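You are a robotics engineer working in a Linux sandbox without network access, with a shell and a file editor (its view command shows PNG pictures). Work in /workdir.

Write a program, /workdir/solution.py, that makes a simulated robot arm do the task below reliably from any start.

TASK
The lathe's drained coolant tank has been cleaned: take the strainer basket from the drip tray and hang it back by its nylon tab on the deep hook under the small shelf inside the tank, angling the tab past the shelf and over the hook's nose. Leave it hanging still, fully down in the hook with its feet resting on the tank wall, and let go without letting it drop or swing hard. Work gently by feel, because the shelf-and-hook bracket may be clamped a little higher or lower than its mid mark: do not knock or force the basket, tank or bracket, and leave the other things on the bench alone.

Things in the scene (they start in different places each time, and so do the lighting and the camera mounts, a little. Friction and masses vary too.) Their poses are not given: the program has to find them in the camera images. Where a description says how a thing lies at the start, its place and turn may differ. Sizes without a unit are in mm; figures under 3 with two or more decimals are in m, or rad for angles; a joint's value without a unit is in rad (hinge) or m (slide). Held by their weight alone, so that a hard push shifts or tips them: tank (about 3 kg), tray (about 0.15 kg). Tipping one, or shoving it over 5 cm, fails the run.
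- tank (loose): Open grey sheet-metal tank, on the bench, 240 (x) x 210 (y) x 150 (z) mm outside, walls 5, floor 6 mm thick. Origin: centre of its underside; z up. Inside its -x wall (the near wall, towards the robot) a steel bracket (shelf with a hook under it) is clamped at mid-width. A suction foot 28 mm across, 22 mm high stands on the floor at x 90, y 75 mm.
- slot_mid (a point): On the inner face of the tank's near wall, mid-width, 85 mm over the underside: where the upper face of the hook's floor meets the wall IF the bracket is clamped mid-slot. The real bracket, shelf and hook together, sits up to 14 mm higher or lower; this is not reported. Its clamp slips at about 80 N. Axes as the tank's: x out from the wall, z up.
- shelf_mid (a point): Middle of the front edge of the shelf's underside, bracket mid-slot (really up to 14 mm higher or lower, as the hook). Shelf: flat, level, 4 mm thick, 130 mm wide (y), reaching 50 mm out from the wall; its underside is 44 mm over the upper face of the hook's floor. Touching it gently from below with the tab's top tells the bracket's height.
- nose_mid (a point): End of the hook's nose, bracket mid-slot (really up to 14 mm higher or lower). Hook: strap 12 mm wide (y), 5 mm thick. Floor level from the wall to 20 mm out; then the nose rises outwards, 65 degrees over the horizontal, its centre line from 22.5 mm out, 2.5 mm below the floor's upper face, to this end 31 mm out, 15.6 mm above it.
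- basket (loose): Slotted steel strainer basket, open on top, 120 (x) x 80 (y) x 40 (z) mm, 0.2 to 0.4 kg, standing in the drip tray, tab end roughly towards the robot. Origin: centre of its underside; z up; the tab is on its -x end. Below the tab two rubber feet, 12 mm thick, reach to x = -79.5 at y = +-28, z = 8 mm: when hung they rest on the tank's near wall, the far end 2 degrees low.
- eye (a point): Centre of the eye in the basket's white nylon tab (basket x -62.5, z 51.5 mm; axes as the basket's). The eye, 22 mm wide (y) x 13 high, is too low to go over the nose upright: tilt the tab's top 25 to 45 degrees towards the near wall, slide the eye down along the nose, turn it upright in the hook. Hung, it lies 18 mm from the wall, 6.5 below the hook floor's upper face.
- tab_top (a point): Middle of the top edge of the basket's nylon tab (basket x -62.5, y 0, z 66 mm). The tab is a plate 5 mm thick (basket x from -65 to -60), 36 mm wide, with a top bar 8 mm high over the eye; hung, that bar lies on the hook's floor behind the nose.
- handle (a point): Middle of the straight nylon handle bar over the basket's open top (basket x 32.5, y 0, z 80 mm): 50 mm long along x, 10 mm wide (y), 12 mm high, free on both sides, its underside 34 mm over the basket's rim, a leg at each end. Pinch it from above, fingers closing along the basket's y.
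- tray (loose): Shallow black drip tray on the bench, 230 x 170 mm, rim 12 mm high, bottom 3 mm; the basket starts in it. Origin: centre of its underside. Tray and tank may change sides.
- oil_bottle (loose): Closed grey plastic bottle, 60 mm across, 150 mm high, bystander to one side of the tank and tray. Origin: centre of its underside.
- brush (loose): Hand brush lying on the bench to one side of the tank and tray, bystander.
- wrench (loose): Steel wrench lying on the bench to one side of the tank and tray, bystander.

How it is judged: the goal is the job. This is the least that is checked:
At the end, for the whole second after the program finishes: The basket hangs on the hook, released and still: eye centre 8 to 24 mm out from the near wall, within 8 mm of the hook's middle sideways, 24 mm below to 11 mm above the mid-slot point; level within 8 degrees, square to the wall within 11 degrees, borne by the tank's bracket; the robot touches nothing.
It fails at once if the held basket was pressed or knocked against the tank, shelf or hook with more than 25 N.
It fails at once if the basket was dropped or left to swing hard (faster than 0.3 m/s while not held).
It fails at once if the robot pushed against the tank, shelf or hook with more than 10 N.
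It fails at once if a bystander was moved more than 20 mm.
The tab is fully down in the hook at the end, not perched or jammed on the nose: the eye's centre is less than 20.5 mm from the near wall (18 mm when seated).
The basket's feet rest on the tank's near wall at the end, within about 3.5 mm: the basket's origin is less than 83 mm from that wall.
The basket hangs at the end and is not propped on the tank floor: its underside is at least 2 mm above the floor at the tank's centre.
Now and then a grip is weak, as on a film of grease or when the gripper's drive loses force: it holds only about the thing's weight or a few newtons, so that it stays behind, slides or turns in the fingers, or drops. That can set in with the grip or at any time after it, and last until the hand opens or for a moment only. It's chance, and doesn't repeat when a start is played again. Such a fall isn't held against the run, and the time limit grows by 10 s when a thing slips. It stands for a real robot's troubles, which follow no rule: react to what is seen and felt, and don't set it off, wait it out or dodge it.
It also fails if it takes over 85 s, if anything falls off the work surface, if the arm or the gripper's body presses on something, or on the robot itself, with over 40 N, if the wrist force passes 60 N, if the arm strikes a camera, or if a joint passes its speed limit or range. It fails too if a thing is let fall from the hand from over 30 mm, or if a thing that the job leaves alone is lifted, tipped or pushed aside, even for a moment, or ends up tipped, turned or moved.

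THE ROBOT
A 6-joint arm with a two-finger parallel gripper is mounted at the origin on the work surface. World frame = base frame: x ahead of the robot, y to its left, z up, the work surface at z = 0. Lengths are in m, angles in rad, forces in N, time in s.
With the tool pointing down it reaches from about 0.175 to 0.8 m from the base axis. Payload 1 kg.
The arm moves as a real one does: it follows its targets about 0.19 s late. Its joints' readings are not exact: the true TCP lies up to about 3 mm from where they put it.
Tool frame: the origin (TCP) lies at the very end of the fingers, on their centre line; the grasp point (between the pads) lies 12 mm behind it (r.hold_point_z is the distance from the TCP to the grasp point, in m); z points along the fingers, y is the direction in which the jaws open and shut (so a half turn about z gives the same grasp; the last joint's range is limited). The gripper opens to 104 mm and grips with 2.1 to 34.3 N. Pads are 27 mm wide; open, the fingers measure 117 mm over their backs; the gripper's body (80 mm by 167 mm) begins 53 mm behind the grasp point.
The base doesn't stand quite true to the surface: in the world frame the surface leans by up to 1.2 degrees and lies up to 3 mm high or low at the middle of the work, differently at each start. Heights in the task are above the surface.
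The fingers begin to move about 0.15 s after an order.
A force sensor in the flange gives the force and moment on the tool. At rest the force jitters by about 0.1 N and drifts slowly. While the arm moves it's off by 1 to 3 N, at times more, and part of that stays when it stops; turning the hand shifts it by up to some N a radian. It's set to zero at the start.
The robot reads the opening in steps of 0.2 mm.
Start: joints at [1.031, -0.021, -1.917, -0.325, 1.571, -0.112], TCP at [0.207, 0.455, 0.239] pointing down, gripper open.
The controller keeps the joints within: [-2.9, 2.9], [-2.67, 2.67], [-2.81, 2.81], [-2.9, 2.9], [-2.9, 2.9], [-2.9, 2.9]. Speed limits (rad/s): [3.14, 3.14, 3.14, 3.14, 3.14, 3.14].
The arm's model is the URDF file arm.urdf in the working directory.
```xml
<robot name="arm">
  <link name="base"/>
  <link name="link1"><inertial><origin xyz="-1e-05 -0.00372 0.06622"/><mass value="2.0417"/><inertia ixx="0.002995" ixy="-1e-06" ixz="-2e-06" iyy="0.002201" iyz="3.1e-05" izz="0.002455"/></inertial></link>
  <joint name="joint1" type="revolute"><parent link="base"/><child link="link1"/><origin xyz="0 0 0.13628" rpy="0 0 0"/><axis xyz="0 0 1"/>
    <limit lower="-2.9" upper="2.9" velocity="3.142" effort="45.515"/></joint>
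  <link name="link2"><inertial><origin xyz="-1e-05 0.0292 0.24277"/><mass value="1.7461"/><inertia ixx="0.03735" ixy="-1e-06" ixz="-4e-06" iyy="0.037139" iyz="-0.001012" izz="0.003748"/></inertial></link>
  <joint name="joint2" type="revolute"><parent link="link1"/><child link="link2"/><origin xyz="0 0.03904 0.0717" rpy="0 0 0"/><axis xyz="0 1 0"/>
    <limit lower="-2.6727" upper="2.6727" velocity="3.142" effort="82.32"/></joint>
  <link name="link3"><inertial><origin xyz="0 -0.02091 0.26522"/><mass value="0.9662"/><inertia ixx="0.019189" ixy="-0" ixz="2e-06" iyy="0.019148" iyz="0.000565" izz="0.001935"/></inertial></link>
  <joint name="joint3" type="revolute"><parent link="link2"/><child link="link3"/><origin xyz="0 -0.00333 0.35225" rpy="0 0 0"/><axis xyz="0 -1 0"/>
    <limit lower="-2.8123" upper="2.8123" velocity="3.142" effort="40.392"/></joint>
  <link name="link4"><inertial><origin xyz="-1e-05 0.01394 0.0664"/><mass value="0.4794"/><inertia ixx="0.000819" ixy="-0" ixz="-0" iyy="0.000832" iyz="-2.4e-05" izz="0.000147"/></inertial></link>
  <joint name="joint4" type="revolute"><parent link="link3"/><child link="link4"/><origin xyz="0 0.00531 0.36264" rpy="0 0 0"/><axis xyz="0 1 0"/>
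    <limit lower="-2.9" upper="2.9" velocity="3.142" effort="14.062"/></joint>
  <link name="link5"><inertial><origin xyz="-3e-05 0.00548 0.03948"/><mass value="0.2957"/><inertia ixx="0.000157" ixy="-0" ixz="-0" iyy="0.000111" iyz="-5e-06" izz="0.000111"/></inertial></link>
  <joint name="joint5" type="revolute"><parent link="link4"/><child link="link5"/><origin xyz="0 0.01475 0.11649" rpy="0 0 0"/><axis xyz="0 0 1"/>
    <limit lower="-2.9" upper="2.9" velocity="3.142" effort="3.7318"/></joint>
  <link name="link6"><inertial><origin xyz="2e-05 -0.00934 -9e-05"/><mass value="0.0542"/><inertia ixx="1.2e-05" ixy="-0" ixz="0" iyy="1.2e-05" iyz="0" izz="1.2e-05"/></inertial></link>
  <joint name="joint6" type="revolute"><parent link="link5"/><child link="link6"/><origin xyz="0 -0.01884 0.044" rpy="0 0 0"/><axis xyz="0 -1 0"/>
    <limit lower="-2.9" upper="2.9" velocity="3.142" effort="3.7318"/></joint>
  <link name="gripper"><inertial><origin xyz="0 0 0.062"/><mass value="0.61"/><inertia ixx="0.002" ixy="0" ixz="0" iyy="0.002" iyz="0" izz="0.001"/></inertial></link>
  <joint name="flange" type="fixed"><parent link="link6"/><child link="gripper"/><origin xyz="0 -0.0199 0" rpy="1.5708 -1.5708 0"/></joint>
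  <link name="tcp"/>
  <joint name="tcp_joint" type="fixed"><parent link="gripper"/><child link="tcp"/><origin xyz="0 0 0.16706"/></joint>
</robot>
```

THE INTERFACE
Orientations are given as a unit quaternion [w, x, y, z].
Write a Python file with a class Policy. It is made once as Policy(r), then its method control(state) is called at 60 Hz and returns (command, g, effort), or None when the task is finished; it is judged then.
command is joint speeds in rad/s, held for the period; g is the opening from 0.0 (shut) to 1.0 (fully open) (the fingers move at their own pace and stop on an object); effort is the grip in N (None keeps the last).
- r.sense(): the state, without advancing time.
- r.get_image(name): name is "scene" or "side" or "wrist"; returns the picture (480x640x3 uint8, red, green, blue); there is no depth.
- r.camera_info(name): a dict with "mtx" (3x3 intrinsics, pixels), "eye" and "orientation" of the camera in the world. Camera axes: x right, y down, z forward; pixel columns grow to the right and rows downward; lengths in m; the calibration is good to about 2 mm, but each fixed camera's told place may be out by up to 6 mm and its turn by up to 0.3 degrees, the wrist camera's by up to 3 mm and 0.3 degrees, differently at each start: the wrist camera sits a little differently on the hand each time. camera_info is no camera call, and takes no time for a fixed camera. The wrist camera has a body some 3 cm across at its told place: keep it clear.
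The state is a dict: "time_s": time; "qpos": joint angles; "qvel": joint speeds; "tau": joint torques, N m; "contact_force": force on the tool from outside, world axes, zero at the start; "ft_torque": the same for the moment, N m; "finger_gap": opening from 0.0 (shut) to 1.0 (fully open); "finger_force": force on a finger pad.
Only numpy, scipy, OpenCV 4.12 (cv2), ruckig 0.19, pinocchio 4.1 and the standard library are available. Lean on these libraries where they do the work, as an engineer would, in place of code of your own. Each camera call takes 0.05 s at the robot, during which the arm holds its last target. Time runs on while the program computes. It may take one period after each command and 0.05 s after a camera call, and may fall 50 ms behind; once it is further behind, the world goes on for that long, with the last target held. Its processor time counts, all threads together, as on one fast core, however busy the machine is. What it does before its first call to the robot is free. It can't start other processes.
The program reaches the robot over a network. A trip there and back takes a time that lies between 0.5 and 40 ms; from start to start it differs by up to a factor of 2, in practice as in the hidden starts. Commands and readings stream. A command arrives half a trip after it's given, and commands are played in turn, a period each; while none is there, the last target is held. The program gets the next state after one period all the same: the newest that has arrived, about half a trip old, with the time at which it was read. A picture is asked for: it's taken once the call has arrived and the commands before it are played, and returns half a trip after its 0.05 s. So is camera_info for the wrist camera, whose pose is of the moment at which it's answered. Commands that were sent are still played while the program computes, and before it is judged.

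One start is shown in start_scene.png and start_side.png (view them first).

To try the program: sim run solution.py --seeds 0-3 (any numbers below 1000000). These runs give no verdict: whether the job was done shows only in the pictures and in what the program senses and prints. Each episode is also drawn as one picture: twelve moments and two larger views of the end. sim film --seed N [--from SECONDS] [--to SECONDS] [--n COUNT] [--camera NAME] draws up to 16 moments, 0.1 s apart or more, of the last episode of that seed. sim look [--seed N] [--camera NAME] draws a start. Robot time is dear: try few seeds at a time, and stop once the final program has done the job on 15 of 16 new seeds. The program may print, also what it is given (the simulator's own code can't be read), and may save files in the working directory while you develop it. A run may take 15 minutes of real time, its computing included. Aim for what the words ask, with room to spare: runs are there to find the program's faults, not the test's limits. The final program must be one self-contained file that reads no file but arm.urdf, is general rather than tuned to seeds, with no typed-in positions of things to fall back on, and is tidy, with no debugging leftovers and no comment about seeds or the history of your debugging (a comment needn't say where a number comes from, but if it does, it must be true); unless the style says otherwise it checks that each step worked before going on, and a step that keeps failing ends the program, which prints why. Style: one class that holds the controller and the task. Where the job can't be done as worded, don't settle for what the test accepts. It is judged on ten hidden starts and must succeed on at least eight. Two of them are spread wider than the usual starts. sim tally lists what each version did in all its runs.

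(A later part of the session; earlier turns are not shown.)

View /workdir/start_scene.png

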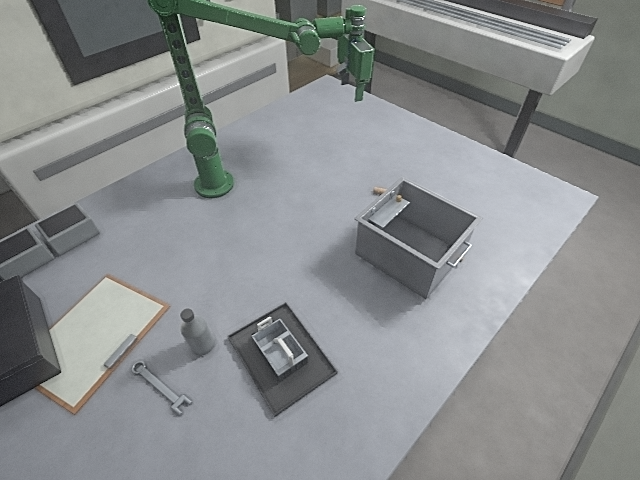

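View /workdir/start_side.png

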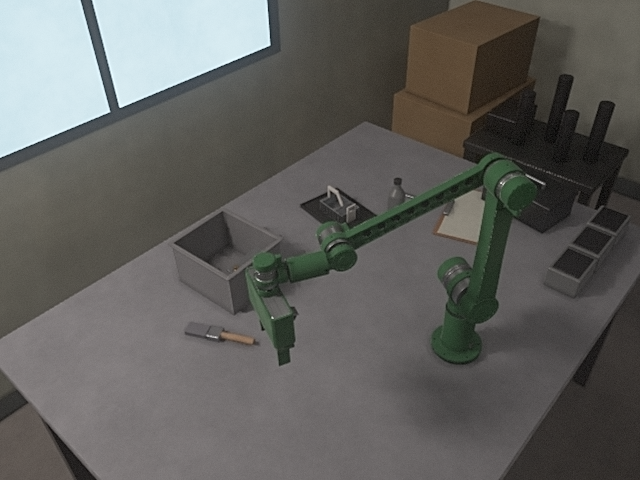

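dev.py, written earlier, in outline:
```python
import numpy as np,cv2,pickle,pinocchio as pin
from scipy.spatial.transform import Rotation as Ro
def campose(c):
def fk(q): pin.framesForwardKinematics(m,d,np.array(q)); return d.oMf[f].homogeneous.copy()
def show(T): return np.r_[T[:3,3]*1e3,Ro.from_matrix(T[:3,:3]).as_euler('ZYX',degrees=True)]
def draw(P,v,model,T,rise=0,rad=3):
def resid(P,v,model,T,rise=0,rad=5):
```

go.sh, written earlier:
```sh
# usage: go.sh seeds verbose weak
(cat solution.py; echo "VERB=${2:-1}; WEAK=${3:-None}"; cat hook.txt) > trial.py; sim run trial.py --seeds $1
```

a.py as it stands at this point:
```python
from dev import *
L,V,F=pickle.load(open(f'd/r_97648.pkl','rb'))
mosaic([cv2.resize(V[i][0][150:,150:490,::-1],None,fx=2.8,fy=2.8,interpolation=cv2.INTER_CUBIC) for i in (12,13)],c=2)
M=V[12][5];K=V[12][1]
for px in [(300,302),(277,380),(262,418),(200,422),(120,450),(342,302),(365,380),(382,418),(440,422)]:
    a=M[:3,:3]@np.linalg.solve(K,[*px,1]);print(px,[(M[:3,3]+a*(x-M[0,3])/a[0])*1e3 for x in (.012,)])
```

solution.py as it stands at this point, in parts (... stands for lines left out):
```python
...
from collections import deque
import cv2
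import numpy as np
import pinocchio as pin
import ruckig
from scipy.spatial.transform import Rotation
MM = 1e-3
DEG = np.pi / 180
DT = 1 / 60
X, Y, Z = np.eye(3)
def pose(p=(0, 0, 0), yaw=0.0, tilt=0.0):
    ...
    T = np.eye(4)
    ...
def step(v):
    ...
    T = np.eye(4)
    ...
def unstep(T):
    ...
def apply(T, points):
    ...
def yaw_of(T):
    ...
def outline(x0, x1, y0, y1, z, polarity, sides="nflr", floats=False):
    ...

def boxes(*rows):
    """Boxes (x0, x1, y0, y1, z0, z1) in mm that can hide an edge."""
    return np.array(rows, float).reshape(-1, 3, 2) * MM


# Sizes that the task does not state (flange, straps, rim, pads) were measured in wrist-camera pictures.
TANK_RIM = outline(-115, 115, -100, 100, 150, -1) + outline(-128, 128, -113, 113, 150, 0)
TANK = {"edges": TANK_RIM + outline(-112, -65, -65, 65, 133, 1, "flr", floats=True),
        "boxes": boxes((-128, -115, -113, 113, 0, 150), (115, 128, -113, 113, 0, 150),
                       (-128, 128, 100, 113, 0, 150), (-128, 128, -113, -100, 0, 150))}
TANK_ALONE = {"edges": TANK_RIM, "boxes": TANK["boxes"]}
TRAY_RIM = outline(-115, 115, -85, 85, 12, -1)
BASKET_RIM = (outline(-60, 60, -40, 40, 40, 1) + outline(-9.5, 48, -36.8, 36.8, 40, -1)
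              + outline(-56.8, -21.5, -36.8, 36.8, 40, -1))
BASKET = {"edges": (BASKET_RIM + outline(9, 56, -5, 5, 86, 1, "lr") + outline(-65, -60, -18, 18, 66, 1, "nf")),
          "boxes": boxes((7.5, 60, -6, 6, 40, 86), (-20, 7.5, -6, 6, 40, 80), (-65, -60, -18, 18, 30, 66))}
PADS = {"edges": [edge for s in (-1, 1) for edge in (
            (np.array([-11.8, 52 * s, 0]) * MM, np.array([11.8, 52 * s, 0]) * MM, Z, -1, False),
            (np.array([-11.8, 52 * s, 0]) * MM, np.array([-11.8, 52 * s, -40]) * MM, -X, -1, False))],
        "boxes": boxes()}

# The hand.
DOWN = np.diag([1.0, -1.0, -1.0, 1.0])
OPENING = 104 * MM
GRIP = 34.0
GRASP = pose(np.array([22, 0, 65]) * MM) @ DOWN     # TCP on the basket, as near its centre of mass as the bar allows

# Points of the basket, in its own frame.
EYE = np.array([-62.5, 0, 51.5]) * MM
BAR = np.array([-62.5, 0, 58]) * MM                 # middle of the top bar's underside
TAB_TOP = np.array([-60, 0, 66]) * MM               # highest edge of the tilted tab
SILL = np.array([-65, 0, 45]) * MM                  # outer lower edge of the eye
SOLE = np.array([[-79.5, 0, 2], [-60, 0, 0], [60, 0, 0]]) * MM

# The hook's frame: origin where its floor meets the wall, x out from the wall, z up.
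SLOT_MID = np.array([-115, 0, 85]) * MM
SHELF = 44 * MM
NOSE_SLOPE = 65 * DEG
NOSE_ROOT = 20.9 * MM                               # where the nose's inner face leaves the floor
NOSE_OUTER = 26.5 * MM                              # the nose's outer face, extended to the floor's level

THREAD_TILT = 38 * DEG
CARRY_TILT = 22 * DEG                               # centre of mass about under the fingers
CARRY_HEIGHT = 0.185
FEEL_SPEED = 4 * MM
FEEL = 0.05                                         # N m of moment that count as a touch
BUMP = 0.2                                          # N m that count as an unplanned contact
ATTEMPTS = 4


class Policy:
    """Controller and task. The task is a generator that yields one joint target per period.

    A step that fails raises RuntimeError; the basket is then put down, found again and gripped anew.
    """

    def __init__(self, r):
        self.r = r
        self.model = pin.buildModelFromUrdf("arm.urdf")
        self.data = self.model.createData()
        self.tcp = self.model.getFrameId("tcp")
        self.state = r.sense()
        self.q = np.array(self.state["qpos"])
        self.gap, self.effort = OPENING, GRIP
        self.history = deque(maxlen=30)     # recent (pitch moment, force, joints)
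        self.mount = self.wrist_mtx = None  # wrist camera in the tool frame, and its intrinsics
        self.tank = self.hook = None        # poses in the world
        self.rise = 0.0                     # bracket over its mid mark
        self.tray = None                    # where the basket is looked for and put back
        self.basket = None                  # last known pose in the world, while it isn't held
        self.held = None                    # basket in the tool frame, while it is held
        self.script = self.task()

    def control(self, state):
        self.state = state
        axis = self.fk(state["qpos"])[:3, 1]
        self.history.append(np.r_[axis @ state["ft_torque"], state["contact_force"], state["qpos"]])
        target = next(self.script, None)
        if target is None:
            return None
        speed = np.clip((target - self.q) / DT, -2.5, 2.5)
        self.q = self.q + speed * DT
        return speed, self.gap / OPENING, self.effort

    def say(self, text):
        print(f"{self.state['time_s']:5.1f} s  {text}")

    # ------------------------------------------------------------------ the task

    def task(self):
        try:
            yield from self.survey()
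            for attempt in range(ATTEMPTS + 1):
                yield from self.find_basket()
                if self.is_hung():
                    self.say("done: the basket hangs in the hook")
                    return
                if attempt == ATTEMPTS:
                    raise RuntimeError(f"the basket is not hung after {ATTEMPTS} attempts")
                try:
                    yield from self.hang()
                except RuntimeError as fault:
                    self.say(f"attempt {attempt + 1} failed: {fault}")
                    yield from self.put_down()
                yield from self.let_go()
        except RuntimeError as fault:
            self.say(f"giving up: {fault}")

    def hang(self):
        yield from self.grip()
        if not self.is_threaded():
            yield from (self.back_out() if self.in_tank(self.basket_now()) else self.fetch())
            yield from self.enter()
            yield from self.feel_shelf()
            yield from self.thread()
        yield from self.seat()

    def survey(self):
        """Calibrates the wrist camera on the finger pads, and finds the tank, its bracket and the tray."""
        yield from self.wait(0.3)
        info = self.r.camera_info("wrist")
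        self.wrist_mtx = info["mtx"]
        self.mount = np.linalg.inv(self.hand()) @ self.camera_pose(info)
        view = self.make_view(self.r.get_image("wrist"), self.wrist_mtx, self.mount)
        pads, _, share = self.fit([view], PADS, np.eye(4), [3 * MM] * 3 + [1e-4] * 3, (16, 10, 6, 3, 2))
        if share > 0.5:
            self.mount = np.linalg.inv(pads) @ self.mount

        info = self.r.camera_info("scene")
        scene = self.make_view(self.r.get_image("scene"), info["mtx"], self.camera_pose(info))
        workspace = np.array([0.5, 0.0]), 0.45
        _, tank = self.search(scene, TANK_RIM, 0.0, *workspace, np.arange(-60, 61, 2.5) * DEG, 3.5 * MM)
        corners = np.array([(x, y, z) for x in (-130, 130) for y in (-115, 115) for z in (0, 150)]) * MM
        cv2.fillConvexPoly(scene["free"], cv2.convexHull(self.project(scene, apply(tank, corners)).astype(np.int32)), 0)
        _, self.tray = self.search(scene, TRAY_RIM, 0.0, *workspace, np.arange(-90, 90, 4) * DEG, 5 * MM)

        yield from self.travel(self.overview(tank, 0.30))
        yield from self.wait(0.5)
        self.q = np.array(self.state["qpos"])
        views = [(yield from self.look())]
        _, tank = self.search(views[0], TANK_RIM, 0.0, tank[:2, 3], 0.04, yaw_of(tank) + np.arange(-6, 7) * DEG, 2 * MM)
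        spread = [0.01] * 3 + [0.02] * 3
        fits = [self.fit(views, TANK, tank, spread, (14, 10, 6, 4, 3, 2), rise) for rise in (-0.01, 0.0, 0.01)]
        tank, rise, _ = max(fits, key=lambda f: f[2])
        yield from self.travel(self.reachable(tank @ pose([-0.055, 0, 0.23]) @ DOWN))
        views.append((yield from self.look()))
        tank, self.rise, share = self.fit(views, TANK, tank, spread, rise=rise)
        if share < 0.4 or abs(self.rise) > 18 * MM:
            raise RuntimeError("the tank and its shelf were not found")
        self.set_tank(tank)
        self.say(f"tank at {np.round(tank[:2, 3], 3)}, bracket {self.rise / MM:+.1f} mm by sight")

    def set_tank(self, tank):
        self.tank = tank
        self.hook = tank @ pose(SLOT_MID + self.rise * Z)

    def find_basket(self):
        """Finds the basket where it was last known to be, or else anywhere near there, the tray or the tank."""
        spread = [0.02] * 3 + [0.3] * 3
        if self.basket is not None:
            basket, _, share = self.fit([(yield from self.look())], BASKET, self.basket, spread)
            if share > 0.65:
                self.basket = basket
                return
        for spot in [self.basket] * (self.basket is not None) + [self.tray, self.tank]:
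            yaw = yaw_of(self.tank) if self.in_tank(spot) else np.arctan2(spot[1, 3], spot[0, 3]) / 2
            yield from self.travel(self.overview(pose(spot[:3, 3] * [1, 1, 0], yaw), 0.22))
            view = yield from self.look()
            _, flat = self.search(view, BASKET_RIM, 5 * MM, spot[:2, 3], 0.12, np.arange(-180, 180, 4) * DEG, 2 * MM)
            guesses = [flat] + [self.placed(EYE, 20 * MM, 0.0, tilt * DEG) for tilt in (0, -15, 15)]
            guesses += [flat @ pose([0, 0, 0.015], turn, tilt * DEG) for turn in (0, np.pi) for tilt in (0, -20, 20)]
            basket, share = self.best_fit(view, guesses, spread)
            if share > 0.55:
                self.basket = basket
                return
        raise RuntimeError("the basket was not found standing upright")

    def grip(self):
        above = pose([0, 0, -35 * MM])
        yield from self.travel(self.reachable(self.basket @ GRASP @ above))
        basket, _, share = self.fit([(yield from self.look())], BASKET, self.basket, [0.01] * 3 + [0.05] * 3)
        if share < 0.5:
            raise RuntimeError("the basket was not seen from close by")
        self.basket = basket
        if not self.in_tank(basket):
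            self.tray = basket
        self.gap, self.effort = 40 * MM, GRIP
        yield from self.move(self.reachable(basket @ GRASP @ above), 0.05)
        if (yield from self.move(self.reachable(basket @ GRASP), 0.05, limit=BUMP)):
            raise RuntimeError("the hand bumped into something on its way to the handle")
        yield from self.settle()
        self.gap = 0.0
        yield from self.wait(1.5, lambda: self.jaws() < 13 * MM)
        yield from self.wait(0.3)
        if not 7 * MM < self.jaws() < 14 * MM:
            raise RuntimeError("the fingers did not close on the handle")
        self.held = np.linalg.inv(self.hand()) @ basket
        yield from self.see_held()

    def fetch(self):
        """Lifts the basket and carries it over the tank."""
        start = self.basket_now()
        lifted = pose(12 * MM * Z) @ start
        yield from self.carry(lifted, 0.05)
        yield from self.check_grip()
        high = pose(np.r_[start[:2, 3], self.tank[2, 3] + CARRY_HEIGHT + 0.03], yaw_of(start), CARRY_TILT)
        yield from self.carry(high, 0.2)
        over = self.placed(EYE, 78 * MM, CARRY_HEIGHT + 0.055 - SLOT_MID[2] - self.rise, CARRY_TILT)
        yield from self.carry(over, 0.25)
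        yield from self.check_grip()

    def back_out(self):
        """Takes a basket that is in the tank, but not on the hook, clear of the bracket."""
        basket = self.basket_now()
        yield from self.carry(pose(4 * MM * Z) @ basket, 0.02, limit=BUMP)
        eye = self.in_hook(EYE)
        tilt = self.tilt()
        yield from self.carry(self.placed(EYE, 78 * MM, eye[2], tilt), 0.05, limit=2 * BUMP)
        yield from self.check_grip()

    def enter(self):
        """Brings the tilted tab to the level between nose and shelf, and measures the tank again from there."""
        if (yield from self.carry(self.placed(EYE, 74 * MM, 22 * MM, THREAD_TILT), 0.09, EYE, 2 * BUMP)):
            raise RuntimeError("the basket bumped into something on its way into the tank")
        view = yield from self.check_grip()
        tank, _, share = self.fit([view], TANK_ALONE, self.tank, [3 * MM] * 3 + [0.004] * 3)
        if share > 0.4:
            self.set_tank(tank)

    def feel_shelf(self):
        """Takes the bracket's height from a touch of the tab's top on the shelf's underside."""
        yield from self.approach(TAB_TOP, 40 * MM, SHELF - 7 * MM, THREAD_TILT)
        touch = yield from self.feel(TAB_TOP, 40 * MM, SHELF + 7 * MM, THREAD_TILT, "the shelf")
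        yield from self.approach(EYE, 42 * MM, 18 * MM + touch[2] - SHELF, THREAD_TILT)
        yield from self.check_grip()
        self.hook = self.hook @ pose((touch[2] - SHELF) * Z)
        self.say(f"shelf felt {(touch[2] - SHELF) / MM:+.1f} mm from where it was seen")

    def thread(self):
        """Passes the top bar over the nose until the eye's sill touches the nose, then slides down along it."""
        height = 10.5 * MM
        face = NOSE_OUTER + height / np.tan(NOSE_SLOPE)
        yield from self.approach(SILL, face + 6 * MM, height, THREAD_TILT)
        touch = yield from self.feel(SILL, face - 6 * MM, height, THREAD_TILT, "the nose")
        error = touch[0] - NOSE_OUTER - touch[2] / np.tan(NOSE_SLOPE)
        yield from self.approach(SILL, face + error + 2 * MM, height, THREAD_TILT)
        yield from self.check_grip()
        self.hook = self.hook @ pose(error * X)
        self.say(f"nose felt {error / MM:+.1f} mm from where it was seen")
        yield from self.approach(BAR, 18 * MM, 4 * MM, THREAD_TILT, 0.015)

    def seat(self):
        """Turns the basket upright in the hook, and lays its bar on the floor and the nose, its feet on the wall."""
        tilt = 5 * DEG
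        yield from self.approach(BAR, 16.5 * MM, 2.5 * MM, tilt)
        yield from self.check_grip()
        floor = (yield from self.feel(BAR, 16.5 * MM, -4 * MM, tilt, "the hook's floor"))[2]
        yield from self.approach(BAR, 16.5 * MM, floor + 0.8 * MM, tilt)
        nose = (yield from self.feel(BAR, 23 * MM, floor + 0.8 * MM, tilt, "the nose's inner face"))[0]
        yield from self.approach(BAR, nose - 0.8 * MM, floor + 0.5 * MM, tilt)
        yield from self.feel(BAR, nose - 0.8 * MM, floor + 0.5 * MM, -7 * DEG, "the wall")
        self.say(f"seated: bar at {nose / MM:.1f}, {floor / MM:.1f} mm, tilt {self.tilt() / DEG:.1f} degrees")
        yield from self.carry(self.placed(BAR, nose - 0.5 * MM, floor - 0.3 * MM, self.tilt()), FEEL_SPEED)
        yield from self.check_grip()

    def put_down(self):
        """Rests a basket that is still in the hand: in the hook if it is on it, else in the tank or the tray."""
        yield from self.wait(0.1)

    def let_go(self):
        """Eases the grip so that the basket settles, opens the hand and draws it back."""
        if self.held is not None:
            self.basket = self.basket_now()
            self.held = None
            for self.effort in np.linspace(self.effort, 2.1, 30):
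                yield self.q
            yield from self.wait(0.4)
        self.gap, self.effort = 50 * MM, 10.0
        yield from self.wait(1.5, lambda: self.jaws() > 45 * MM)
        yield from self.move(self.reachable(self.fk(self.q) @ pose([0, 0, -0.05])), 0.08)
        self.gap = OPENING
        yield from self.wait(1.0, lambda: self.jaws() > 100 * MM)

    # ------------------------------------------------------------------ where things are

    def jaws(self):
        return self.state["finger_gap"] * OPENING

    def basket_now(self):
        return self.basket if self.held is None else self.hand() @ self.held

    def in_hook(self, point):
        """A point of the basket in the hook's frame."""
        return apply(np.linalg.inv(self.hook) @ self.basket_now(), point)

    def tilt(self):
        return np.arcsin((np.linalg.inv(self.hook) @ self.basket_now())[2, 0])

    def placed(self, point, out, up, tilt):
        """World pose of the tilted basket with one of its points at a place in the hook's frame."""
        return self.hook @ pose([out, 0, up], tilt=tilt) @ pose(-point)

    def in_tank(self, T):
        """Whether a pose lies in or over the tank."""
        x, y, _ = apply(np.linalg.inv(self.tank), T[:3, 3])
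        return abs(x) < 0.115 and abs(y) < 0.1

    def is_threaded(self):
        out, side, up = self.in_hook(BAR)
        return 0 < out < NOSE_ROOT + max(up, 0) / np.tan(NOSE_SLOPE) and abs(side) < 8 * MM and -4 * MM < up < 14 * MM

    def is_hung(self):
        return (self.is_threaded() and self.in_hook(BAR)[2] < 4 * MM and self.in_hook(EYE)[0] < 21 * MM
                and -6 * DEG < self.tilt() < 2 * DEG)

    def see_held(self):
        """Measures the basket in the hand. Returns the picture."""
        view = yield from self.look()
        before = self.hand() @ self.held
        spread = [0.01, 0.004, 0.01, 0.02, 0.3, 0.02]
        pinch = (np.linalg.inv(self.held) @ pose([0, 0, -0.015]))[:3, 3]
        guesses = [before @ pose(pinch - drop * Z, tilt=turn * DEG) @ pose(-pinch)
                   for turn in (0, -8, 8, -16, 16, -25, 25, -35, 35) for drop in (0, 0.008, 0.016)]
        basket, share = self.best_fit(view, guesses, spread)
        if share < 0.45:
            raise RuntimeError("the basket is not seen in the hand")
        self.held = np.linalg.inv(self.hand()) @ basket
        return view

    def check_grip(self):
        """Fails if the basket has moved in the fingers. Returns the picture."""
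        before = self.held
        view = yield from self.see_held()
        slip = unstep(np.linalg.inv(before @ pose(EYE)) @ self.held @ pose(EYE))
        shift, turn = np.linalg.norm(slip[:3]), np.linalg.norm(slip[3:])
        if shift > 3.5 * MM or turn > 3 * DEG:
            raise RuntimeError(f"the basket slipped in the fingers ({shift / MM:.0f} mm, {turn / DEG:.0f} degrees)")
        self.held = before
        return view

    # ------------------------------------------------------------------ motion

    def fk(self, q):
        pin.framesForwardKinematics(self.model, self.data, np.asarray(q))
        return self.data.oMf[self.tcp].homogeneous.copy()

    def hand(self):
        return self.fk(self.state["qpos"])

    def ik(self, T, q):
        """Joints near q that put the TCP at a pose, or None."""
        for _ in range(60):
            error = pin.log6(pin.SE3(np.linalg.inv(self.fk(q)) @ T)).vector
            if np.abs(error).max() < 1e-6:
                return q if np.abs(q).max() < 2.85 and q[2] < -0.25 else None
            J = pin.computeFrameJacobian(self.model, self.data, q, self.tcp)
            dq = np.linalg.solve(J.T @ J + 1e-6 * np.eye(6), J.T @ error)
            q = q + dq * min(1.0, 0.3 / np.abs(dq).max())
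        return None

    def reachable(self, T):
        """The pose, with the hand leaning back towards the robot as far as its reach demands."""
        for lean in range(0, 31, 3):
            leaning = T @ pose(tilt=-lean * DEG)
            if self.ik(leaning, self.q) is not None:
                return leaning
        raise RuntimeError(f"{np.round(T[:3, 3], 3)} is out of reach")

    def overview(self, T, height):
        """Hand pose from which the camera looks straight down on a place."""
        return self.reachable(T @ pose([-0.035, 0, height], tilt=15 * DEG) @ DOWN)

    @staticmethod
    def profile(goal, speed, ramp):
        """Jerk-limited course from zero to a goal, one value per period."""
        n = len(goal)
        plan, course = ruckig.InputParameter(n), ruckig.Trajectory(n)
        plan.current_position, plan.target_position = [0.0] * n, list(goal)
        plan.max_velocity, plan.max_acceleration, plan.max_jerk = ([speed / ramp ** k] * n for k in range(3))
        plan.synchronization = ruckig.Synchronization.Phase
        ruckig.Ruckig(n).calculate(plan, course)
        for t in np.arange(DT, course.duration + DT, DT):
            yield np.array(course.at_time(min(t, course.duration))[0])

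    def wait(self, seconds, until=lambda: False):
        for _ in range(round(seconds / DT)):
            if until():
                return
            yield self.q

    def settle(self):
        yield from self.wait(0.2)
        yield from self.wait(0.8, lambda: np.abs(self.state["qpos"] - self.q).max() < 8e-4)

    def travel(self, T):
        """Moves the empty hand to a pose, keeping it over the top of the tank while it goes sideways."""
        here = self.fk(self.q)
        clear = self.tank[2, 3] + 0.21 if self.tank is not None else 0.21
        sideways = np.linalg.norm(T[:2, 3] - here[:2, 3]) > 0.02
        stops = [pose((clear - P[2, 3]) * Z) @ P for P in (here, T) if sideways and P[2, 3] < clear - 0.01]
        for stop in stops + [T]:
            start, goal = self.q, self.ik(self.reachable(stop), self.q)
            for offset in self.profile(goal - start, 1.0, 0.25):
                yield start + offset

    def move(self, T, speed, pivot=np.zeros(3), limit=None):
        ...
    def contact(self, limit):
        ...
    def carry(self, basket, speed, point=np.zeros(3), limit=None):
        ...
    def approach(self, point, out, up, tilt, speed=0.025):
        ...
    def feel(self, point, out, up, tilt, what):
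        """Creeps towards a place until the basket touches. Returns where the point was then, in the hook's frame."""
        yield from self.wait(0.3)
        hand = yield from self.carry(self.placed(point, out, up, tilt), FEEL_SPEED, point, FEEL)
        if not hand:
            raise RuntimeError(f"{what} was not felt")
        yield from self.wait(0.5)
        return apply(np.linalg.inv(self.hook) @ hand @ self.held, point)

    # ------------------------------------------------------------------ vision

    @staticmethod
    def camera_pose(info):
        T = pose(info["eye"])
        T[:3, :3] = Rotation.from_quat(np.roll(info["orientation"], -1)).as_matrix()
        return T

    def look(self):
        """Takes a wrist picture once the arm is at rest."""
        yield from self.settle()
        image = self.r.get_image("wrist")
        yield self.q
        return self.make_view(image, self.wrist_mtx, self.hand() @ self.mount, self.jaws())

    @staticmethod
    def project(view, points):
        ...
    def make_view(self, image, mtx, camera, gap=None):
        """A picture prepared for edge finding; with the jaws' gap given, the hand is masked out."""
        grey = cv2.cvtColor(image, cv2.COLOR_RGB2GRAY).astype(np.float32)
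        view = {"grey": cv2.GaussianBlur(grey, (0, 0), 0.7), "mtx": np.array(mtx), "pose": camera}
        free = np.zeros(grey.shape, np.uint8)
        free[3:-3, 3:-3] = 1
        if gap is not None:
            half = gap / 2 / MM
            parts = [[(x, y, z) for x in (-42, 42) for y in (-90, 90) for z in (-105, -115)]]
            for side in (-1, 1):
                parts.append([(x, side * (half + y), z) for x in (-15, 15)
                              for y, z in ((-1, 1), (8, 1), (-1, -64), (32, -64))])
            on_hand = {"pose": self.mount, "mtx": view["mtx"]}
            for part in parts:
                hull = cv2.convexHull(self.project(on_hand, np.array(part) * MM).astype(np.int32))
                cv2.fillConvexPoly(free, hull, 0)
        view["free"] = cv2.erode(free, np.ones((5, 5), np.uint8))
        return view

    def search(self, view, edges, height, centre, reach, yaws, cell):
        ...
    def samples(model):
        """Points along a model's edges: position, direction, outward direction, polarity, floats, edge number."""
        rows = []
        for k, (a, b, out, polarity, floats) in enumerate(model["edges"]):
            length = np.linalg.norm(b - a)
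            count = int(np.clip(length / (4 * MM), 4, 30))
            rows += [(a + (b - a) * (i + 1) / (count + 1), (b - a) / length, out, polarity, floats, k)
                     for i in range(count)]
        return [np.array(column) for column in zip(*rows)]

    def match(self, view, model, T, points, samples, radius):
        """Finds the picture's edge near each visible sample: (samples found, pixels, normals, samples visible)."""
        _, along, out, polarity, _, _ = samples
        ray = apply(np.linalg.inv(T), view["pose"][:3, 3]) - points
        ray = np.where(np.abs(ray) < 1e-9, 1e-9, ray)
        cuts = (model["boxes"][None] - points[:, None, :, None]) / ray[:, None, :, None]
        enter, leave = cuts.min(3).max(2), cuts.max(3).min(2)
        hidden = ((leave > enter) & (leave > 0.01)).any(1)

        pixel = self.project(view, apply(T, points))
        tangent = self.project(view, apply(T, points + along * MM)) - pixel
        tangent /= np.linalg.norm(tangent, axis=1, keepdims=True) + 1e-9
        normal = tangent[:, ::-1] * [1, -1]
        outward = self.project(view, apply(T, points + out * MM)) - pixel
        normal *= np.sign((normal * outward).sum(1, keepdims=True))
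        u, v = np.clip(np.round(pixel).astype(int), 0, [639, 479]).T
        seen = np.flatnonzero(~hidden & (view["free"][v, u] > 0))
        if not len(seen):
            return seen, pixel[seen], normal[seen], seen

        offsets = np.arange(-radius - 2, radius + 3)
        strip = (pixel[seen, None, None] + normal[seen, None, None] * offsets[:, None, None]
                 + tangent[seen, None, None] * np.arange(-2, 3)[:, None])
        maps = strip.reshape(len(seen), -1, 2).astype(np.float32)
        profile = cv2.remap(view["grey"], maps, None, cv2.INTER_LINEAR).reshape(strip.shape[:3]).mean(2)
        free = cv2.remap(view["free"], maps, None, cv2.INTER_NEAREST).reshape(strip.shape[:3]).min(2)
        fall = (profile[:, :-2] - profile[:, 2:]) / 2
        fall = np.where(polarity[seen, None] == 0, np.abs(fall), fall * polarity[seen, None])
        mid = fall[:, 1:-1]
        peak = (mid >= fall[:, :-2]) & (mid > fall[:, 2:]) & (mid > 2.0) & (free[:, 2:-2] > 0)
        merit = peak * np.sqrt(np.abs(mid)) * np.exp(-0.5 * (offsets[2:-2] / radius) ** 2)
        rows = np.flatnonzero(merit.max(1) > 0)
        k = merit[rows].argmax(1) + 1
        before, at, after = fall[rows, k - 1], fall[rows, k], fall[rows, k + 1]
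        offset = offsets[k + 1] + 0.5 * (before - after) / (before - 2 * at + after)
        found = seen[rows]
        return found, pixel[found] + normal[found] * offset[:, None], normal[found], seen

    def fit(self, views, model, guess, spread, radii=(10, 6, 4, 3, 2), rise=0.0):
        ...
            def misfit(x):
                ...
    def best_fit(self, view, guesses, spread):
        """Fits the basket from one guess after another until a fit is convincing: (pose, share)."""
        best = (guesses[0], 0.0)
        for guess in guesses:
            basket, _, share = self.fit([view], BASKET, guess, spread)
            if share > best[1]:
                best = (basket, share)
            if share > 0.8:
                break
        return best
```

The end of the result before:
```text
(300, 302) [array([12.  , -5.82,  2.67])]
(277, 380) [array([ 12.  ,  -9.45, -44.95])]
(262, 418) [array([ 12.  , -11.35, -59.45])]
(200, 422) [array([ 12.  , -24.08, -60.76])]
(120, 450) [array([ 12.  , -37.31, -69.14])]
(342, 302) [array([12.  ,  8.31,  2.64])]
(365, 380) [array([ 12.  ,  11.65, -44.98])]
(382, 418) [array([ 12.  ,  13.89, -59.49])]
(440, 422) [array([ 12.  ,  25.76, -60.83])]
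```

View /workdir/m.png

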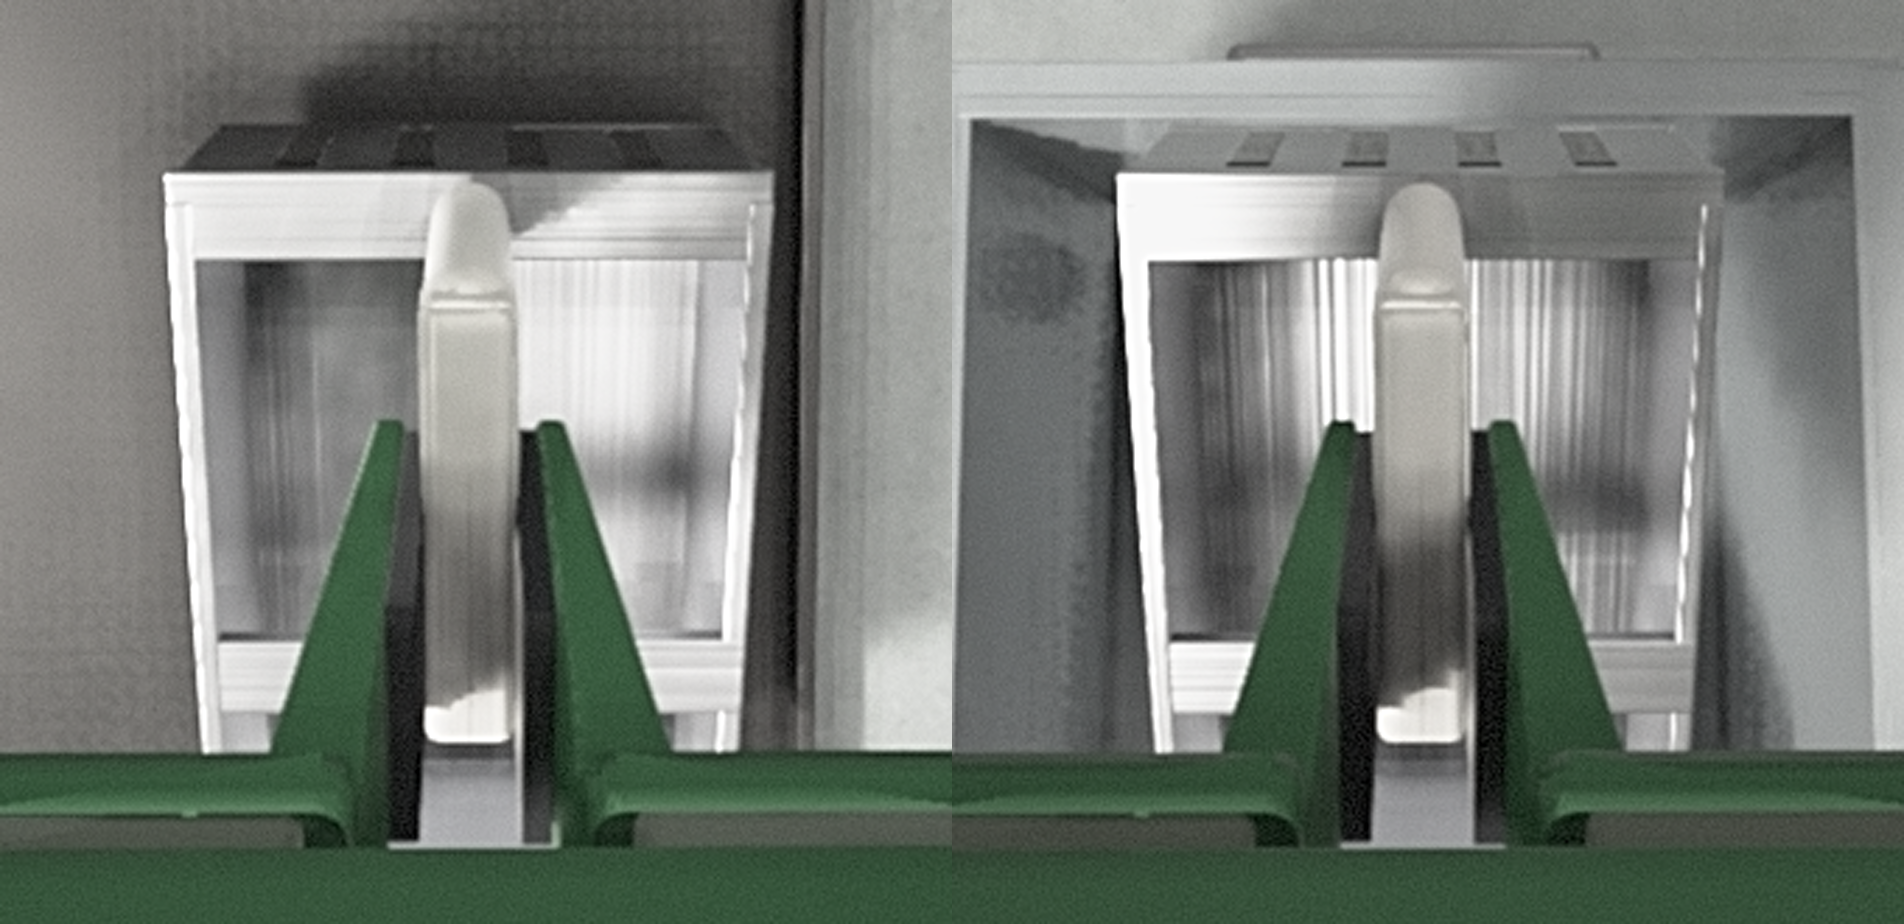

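```bash
cd /workdir; python - <<'E'
s=open('solution.py').read()
def rep(a,b):
    global s
    assert s.count(a)==1,a
    s=s.replace(a,b)
rep('''                parts.append([(x, side * (half + y), z) for x in (-15, 15)
                              for y, z in ((-1, 1), (8, 1), (-1, -64), (32, -64))])
''','''                for corners in (((0.5, 0), (6, 0), (0.5, -62), (10.5, -62)), ((0.5, -61), (48, -61), (48, -80))):
                    parts.append([(x, side * (half + y), z) for x in (-12.5, 12.5) for y, z in corners])
''')
rep('''outline(9, 56, -5, 5, 86, 1, "lr") + outline(-65, -60, -18, 18, 66, 1, "nf")),
          "boxes": boxes((7.5, 60, -6, 6, 40, 86), (-20, 7.5, -6, 6, 40, 80), (-65, -60, -18, 18, 30, 66))}''','''outline(36, 56, -5, 5, 86, 0, "lr") + outline(7.5, 56, -4, 4, 86, 1, "n")
                    + outline(-65, -60, -18, 18, 66, 1, "nf")),
          "boxes": boxes((7.5, 57.5, -6, 6, 74, 86), (49, 61, -6, 6, 40, 80), (-21, 7.5, -6, 6, 40, 70),
                         (-65, -60, -18, 18, 30, 66))}''')
rep("length / (4 * MM), 4, 30)","length / (2.5 * MM), 8, 30)")
rep("fall = np.where(polarity[seen, None] == 0, np.abs(fall), fall * polarity[seen, None])",
"sign = polarity[seen, None]\n        fall = np.where(sign == 0, np.abs(fall), np.maximum(sign * fall, -0.4 * sign * fall))")
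open('solution.py','w').write(s)
E
cat > a.py <<'E'
from dev import *
import solution as S
L,V,F=pickle.load(open(f'd/r_97648.pkl','rb'));P=S.Policy.__new__(S.Policy);I=[]
rng=np.random.default_rng(0)
for i in (5,6,7,11,12,13):
    P.mount=V[i][5];v=P.make_view(*V[i][:4]);H=V[i][2]@np.linalg.inv(P.mount)
    g=H@np.linalg.inv(S.GRASP) if i>5 else [f for f in F if f[0]==[5]][0][3][0]
    for k in range(3):
        T,_,sh=P.fit([v],S.BASKET,g@S.step(rng.normal(size=6)*[.001,.0005,.001,.003,.02,.003]),[0.01, 0.004, 0.01, 0.02, 0.3, 0.02])
        print(i,show(np.linalg.inv(H@S.DOWN)@T@S.pose(S.EYE)),round(sh,2))
    print(resid(P,v,S.BASKET,T,0,3));I.append(draw(P,v,S.BASKET,T))
mosaic(I)
E
python a.py
```

View /workdir/m.png

```text
5 [-83.33   1.65 -49.77   0.14   0.8    1.24] 0.93
5 [-83.33   1.66 -49.77   0.14   0.81   1.22] 0.93
5 [-83.33   1.66 -49.78   0.14   0.82   1.23] 0.93
[ 0.01 -0.01  0.11  0.07  0.03  0.05 -0.03 -0.15  0.47  0.13 -0.2  -0.17  0.06  0.11   nan   nan   nan]
6 [-84.07   0.28 -15.01  -0.1   -1.18   0.13] 0.96
6 [-84.06   0.29 -15.01  -0.1   -1.19   0.1 ] 0.96
6 [-84.07   0.28 -15.    -0.1   -1.17   0.12] 0.96
[  nan  0.01 -0.   -0.    0.09  0.26 -0.06 -0.09   nan  0.02   nan   nan -0.03 -0.    0.17   nan   nan]
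7 [-84.08   0.32 -15.03  -0.11  -1.2    0.22] 0.95
7 [-84.07   0.33 -15.03  -0.11  -1.2    0.2 ] 0.95
7 [-84.07   0.35 -15.06  -0.12  -1.22   0.18] 0.96
[  nan  0.02  0.01 -0.02  0.08  0.26 -0.06 -0.12   nan  0.02   nan   nan -0.04  0.01  0.13   nan   nan]
11 [-84.12   0.29 -15.03  -0.11  -1.15   0.1 ] 0.96
11 [-84.11   0.29 -15.03  -0.11  -1.15   0.08] 0.96
11 [-84.11   0.29 -15.04  -0.11  -1.17   0.07] 0.96
[  nan  0.    0.01 -0.01  0.08  0.22 -0.07 -0.1    nan  0.01   nan   nan -0.06 -0.    0.19   nan   nan]
12 [-84.11   0.33 -15.04  -0.12  -1.19   0.16] 0.96
12 [-84.11   0.35 -15.06  -0.13  -1.19   0.17] 0.96
12 [-84.12   0.31 -15.04  -0.11  -1.18   0.2 ] 0.96
[  nan  0.01 -0.    0.01  0.09  0.29 -0.06 -0.13   nan  0.03   nan   nan -0.02 -0.01  0.15   nan   nan]
13 [-84.24   0.18 -15.11  -0.05  -1.12   0.27] 0.81
13 [-84.23   0.19 -15.12  -0.05  -1.12   0.25] 0.8
13 [-84.24   0.19 -15.11  -0.05  -1.12   0.25] 0.81
[  nan  0.04 -0.03 -0.05  0.15  0.18 -0.05 -0.06   nan  0.11   nan   nan -0.35 -0.    0.13   nan   nan]
```

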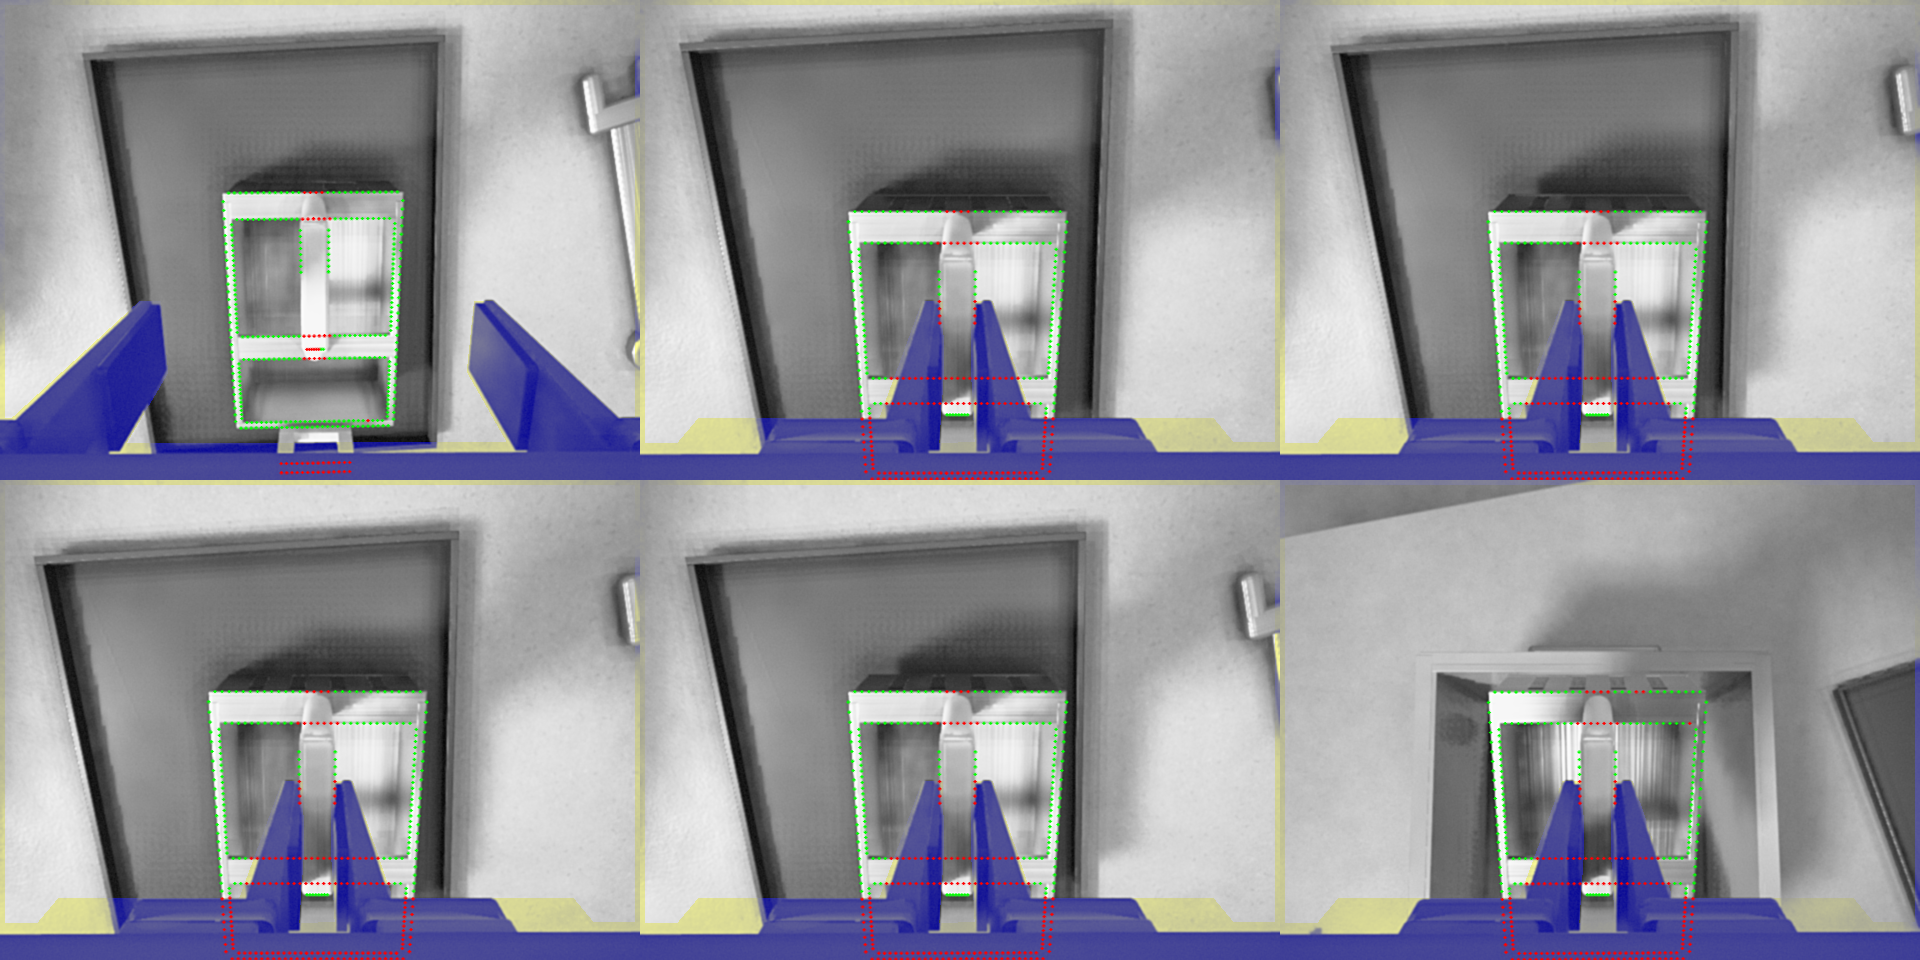

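```bash
cd /workdir; cat > ed.py <<'E'
s=open('solution.py').read()
def rep(a,b):
    global s
    assert s.count(a)==1,(s.count(a),a)
    s=s.replace(a,b)
def between(a,b,new):
    global s
    i=s.index(a);j=s.index(b,i);s=s[:i]+new+s[j:]
def save(): open('solution.py','w').write(s)
E
python - <<'E'
exec(open('ed.py').read())
between("    def settle(self):","    def travel(",'''    def settle(self):
        """Waits until the joints have stopped."""
        yield from self.wait(0.25)
        yield from self.wait(1.0, lambda: np.ptp(np.array(self.history)[-9:, 4:], axis=0).max() < 3e-4)

''')
rep('''        yield from self.wait(0.5)
        self.q = np.array(self.state["qpos"])
''','')
rep('''        yield self.q
        return self.make_view(''','''        yield self.q
        if self.held is None:
            self.q = np.array(self.state["qpos"])   # commands are speeds: this ties their sum to the readings
        return self.make_view(''')
rep('''        self.held = before
        return view''','''        return view''')
between("    def put_down(self):","    def let_go(",'''    def put_down(self):
        """Rests a basket that is still in the hand: in the hook if it is on it, else in the tank or the tray."""
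        if self.held is None:
            return
        try:
            for _ in range(3):
                yield from self.see_held()
                if self.is_threaded():
                    rest, pivot = self.placed(BAR, 18 * MM, 0.0, -2 * DEG), BAR
                else:
                    rest, pivot = (yield from self.lower()), SOLE[1]
                yield from self.press_level(rest, pivot)
                yield from self.see_held()
                if np.abs(apply(np.linalg.inv(rest) @ self.basket_now(), SOLE)[:, 2]).max() < 12 * MM:
                    return
            raise RuntimeError("the basket could not be put down")
        except RuntimeError:
            if self.jaws() > 5 * MM:
                raise
            self.say("the basket has dropped")

    def lower(self):
        """Lowers the basket, tilted as it is, to just over its place in the tank or the tray. Returns that place."""
        rest = self.tray
        if self.in_tank(self.basket_now()):
            rest = self.tank @ pose([SLOT_MID[0] + CLEAR - EYE[0], 0, TANK_FLOOR])
        for descend in (False, True):
            now = np.linalg.inv(rest) @ self.basket_now()
            height = apply(now, SOLE)[:, 2].min()
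            shift = (EYE - apply(now, EYE)) * [1, 1, 0] + descend * min(0.0, 6 * MM - height) * Z
            if np.linalg.norm(shift) > 8 * MM:
                yield from self.carry(rest @ pose(shift) @ now, 0.1 if descend else 0.05, limit=2 * BUMP)
                yield from self.see_held()
        return rest

    def press_level(self, rest, pivot):
        """Brings the basket to a resting pose with the hand about upright, letting it turn in the fingers."""
        turned = np.arcsin((self.held[:3, :3].T @ X)[2])
        excess = np.sign(turned) * max(abs(turned) - 8 * DEG, 0.0)
        hand = rest @ np.linalg.inv(self.held) @ pose(PINCH, tilt=excess) @ pose(-PINCH)
        if excess:
            self.effort = 10.0
        yield from self.move(hand, 0.03, apply(self.held, pivot), 3 * BUMP)

''')
rep("        pinch = (np.linalg.inv(self.held) @ pose([0, 0, -0.015]))[:3, 3]\n","        pinch = apply(np.linalg.inv(self.held), PINCH)\n")
rep("\n\n# Points of the basket","\nPINCH = np.array([0, 0, -15]) * MM                  # the handle bar between the pads, in the tool frame\n\n# Points of the basket")
rep("SHELF = 44 * MM\n","SHELF = 44 * MM\nCLEAR = 76 * MM                                     # the eye's distance from the wall while passing the shelf\n")
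rep("TANK_RIM = outline(-115","TANK_FLOOR = 6 * MM\nTANK_RIM = outline(-115")
s=s.replace("78 * MM","CLEAR").replace("74 * MM, 22","CLEAR, 22")
between("        ray = apply(np.linalg.inv(T), view","        pixel = self.project(view, apply(T, points))",'''        hidden = self.hidden(view, model, T, apply(T, points))
        if model is BASKET:
            hidden |= self.hidden(view, TANK, self.tank, apply(T, points))

''')
rep("    def match(self",'''    @staticmethod
    def hidden(view, model, T, points):
        """Which world points a model at a pose hides from the camera."""
        points, eye = apply(np.linalg.inv(T), points), apply(np.linalg.inv(T), view["pose"][:3, 3])
        ray = np.where(np.abs(eye - points) < 1e-9, 1e-9, eye - points)
        cuts = (model["boxes"][None] - points[:, None, :, None]) / ray[:, None, :, None]
        enter, leave = cuts.min(3).max(2), cuts.max(3).min(2)
        return ((leave > enter) & (leave > 0.01)).any(1)

    def match(self''')
rep("if share > 0.8:","if share > 0.75:")
save()
E
sed -i 's/P=S.Policy.__new__(S.Policy)$/P=S.Policy.__new__(S.Policy);P.tank=[f for f in F if f[1]=="TANK"][-1][3][0]/' ov.py
bash go.sh 0
```

```text
seed 0: stopped at 85.00 s: out of time (85.0 s, 1.25 s of it while the program computed)
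  peaks (forces smoothed over 0.04 s; joint_speed as a share of its limit): {'wrist_N': 13.06, 'joint_speed': 0.49}
  printed:
    tag 97648
          fit PADS [-2.2  0.2 -0.5  0.   0.  -0. ] 0.0 1.0
          fit TANK [ 0.4  2.5  3.1  0.7 -0.1 -0.4] 3.4 0.9
          fit TANK [ 0.4  2.5  3.1  0.7 -0.1 -0.4] 3.4 0.9
          fit TANK [ 0.4  2.5  3.1  0.7 -0.1 -0.4] 3.4 0.9
          fit TANK [ 0.   0.   0.1  0.  -0.1 -0. ] 3.2 0.87
      5.2 s  tank at [0.639 0.11 ], bracket +3.2 mm by sight
          7.6 best 1 [-1.2  0.6  0.7  0.2  0.2 -0.4] 0.93
          13.1 best 1 [-0.1 -0.  -1.5 -0.  -1.3 -0.1] 0.96
          14.4 best 1 [ 0.   0.  -0.1  0.1  0.  -0. ] 0.96
          18.6 best 1 [-0.2 -0.1 -0.3  0.2 -0.1  0. ] 0.75
          21.1 best 1 [ 0.3 -0.2  1.1 -0.2  0.8  0.2] 0.96
          fit TANK_ALONE [-0.4 -0.7  0.5 -0.   0.   0.1] 0.0 0.76
     27.3 s  attempt 1 failed: unexpected contact with the eye at [46. -0. 34.] mm
          27.7 best 1 [ 0.4  0.2 -1.1  0.  -0.5 -0.1] 0.9
          28.3 best 1 [-0.  -0.   0.2  0.   0.1  0. ] 0.94
          28.7 best 1 [-0.   0.  -0.2 -0.  -0.2 -0. ] 0.88
          30.3 best 1 [-0.3  0.1 -0.5  0.  -0.3 -0. ] 0.85
          30.9 best 1 [ 0.   0.1  0.3 -0.   0.2 -0. ] 0.75
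          32.3 best 1 [ 0.1 -0.   0.9 -0.   0.6  0. ] 0.88
          33.9 best 1 [-0.  -0.  -1.3  0.  -0.8  0. ] 0.83
          36.5 best 27 [-0.1  0.1  0.9  0.   0.6 -0.1] 0.72
          eye(hook) [ 76.3   0.3 -29.1] eye(slot) [ 76.3   0.3 -25.9] origin 137.4 ypr [ 0.1  1.5 -0.2]
          43.6 best 1 [-0.   0.  -0.9  0.1 -0.9 -0.1] 0.77
          45.4 best 27 [0.1 0.  0.  0.3 0.1 0. ] 0.68
     46.6 s  attempt 2 failed: the basket bumped into something on its way into the tank
          47.5 best 1 [ 0.  -0.3  0.8 -0.6  0.2  0.2] 0.86
          48.1 best 1 [-0.   0.  -0.1 -0.1 -0.1 -0. ] 0.83
          49.7 best 1 [ 0.1  0.  -0.2 -0.  -0.2  0.1] 0.83
          53.7 best 1 [-0.3  0.2 -0.4  0.4  0.1 -0.3] 0.78
          eye(hook) [ 76.    0.6 -29.2] eye(slot) [ 76.    0.6 -26. ] origin 137.2 ypr [-0.1  1.4 -0.2]
          60.5 best 1 [-0.1 -0.1 -1.1  0.  -0.9 -0.1] 0.8
          62.0 best 27 [ 0.1  0.1 -0.1  0.2 -0.   0. ] 0.74
     63.1 s  attempt 3 failed: the basket bumped into something on its way into the tank
          64.0 best 1 [-0.  -0.5  1.1 -0.4  0.5  0.3] 0.81
          65.6 best 1 [ 0.   0.2 -0.7 -0.  -0.4 -0. ] 0.87
          67.3 best 1 [ 0.2 -0.   0.2  0.   0.1  0.1] 0.83
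          71.2 best 1 [-0.2  0.3 -0.2  0.3  0.2 -0.3] 0.78
          eye(hook) [ 76.    0.6 -29.2] eye(slot) [ 76.    0.6 -26. ] origin 137.3 ypr [-0.1  1.4 -0.2]
          78.1 best 1 [-0.1 -0.1 -1.   0.  -0.9 -0.1] 0.8
          79.7 best 1 [ 0.   0.1 -0.3  0.1 -0.2 -0. ] 0.83
     80.5 s  attempt 4 failed: the basket bumped into something on its way into the tank
          81.7 best 1 [ 0.  -0.4  1.  -0.5  0.4  0.2] 0.77
          82.1 best 1 [ 0.  -0.1  0.  -0.  -0.   0. ] 0.79
          83.6 best 1 [-0.   0.  -0.6  0.  -0.4  0. ] 0.87
seed 0 drawn, picture: /workdir/pics/film_6_0.png
1 run
```

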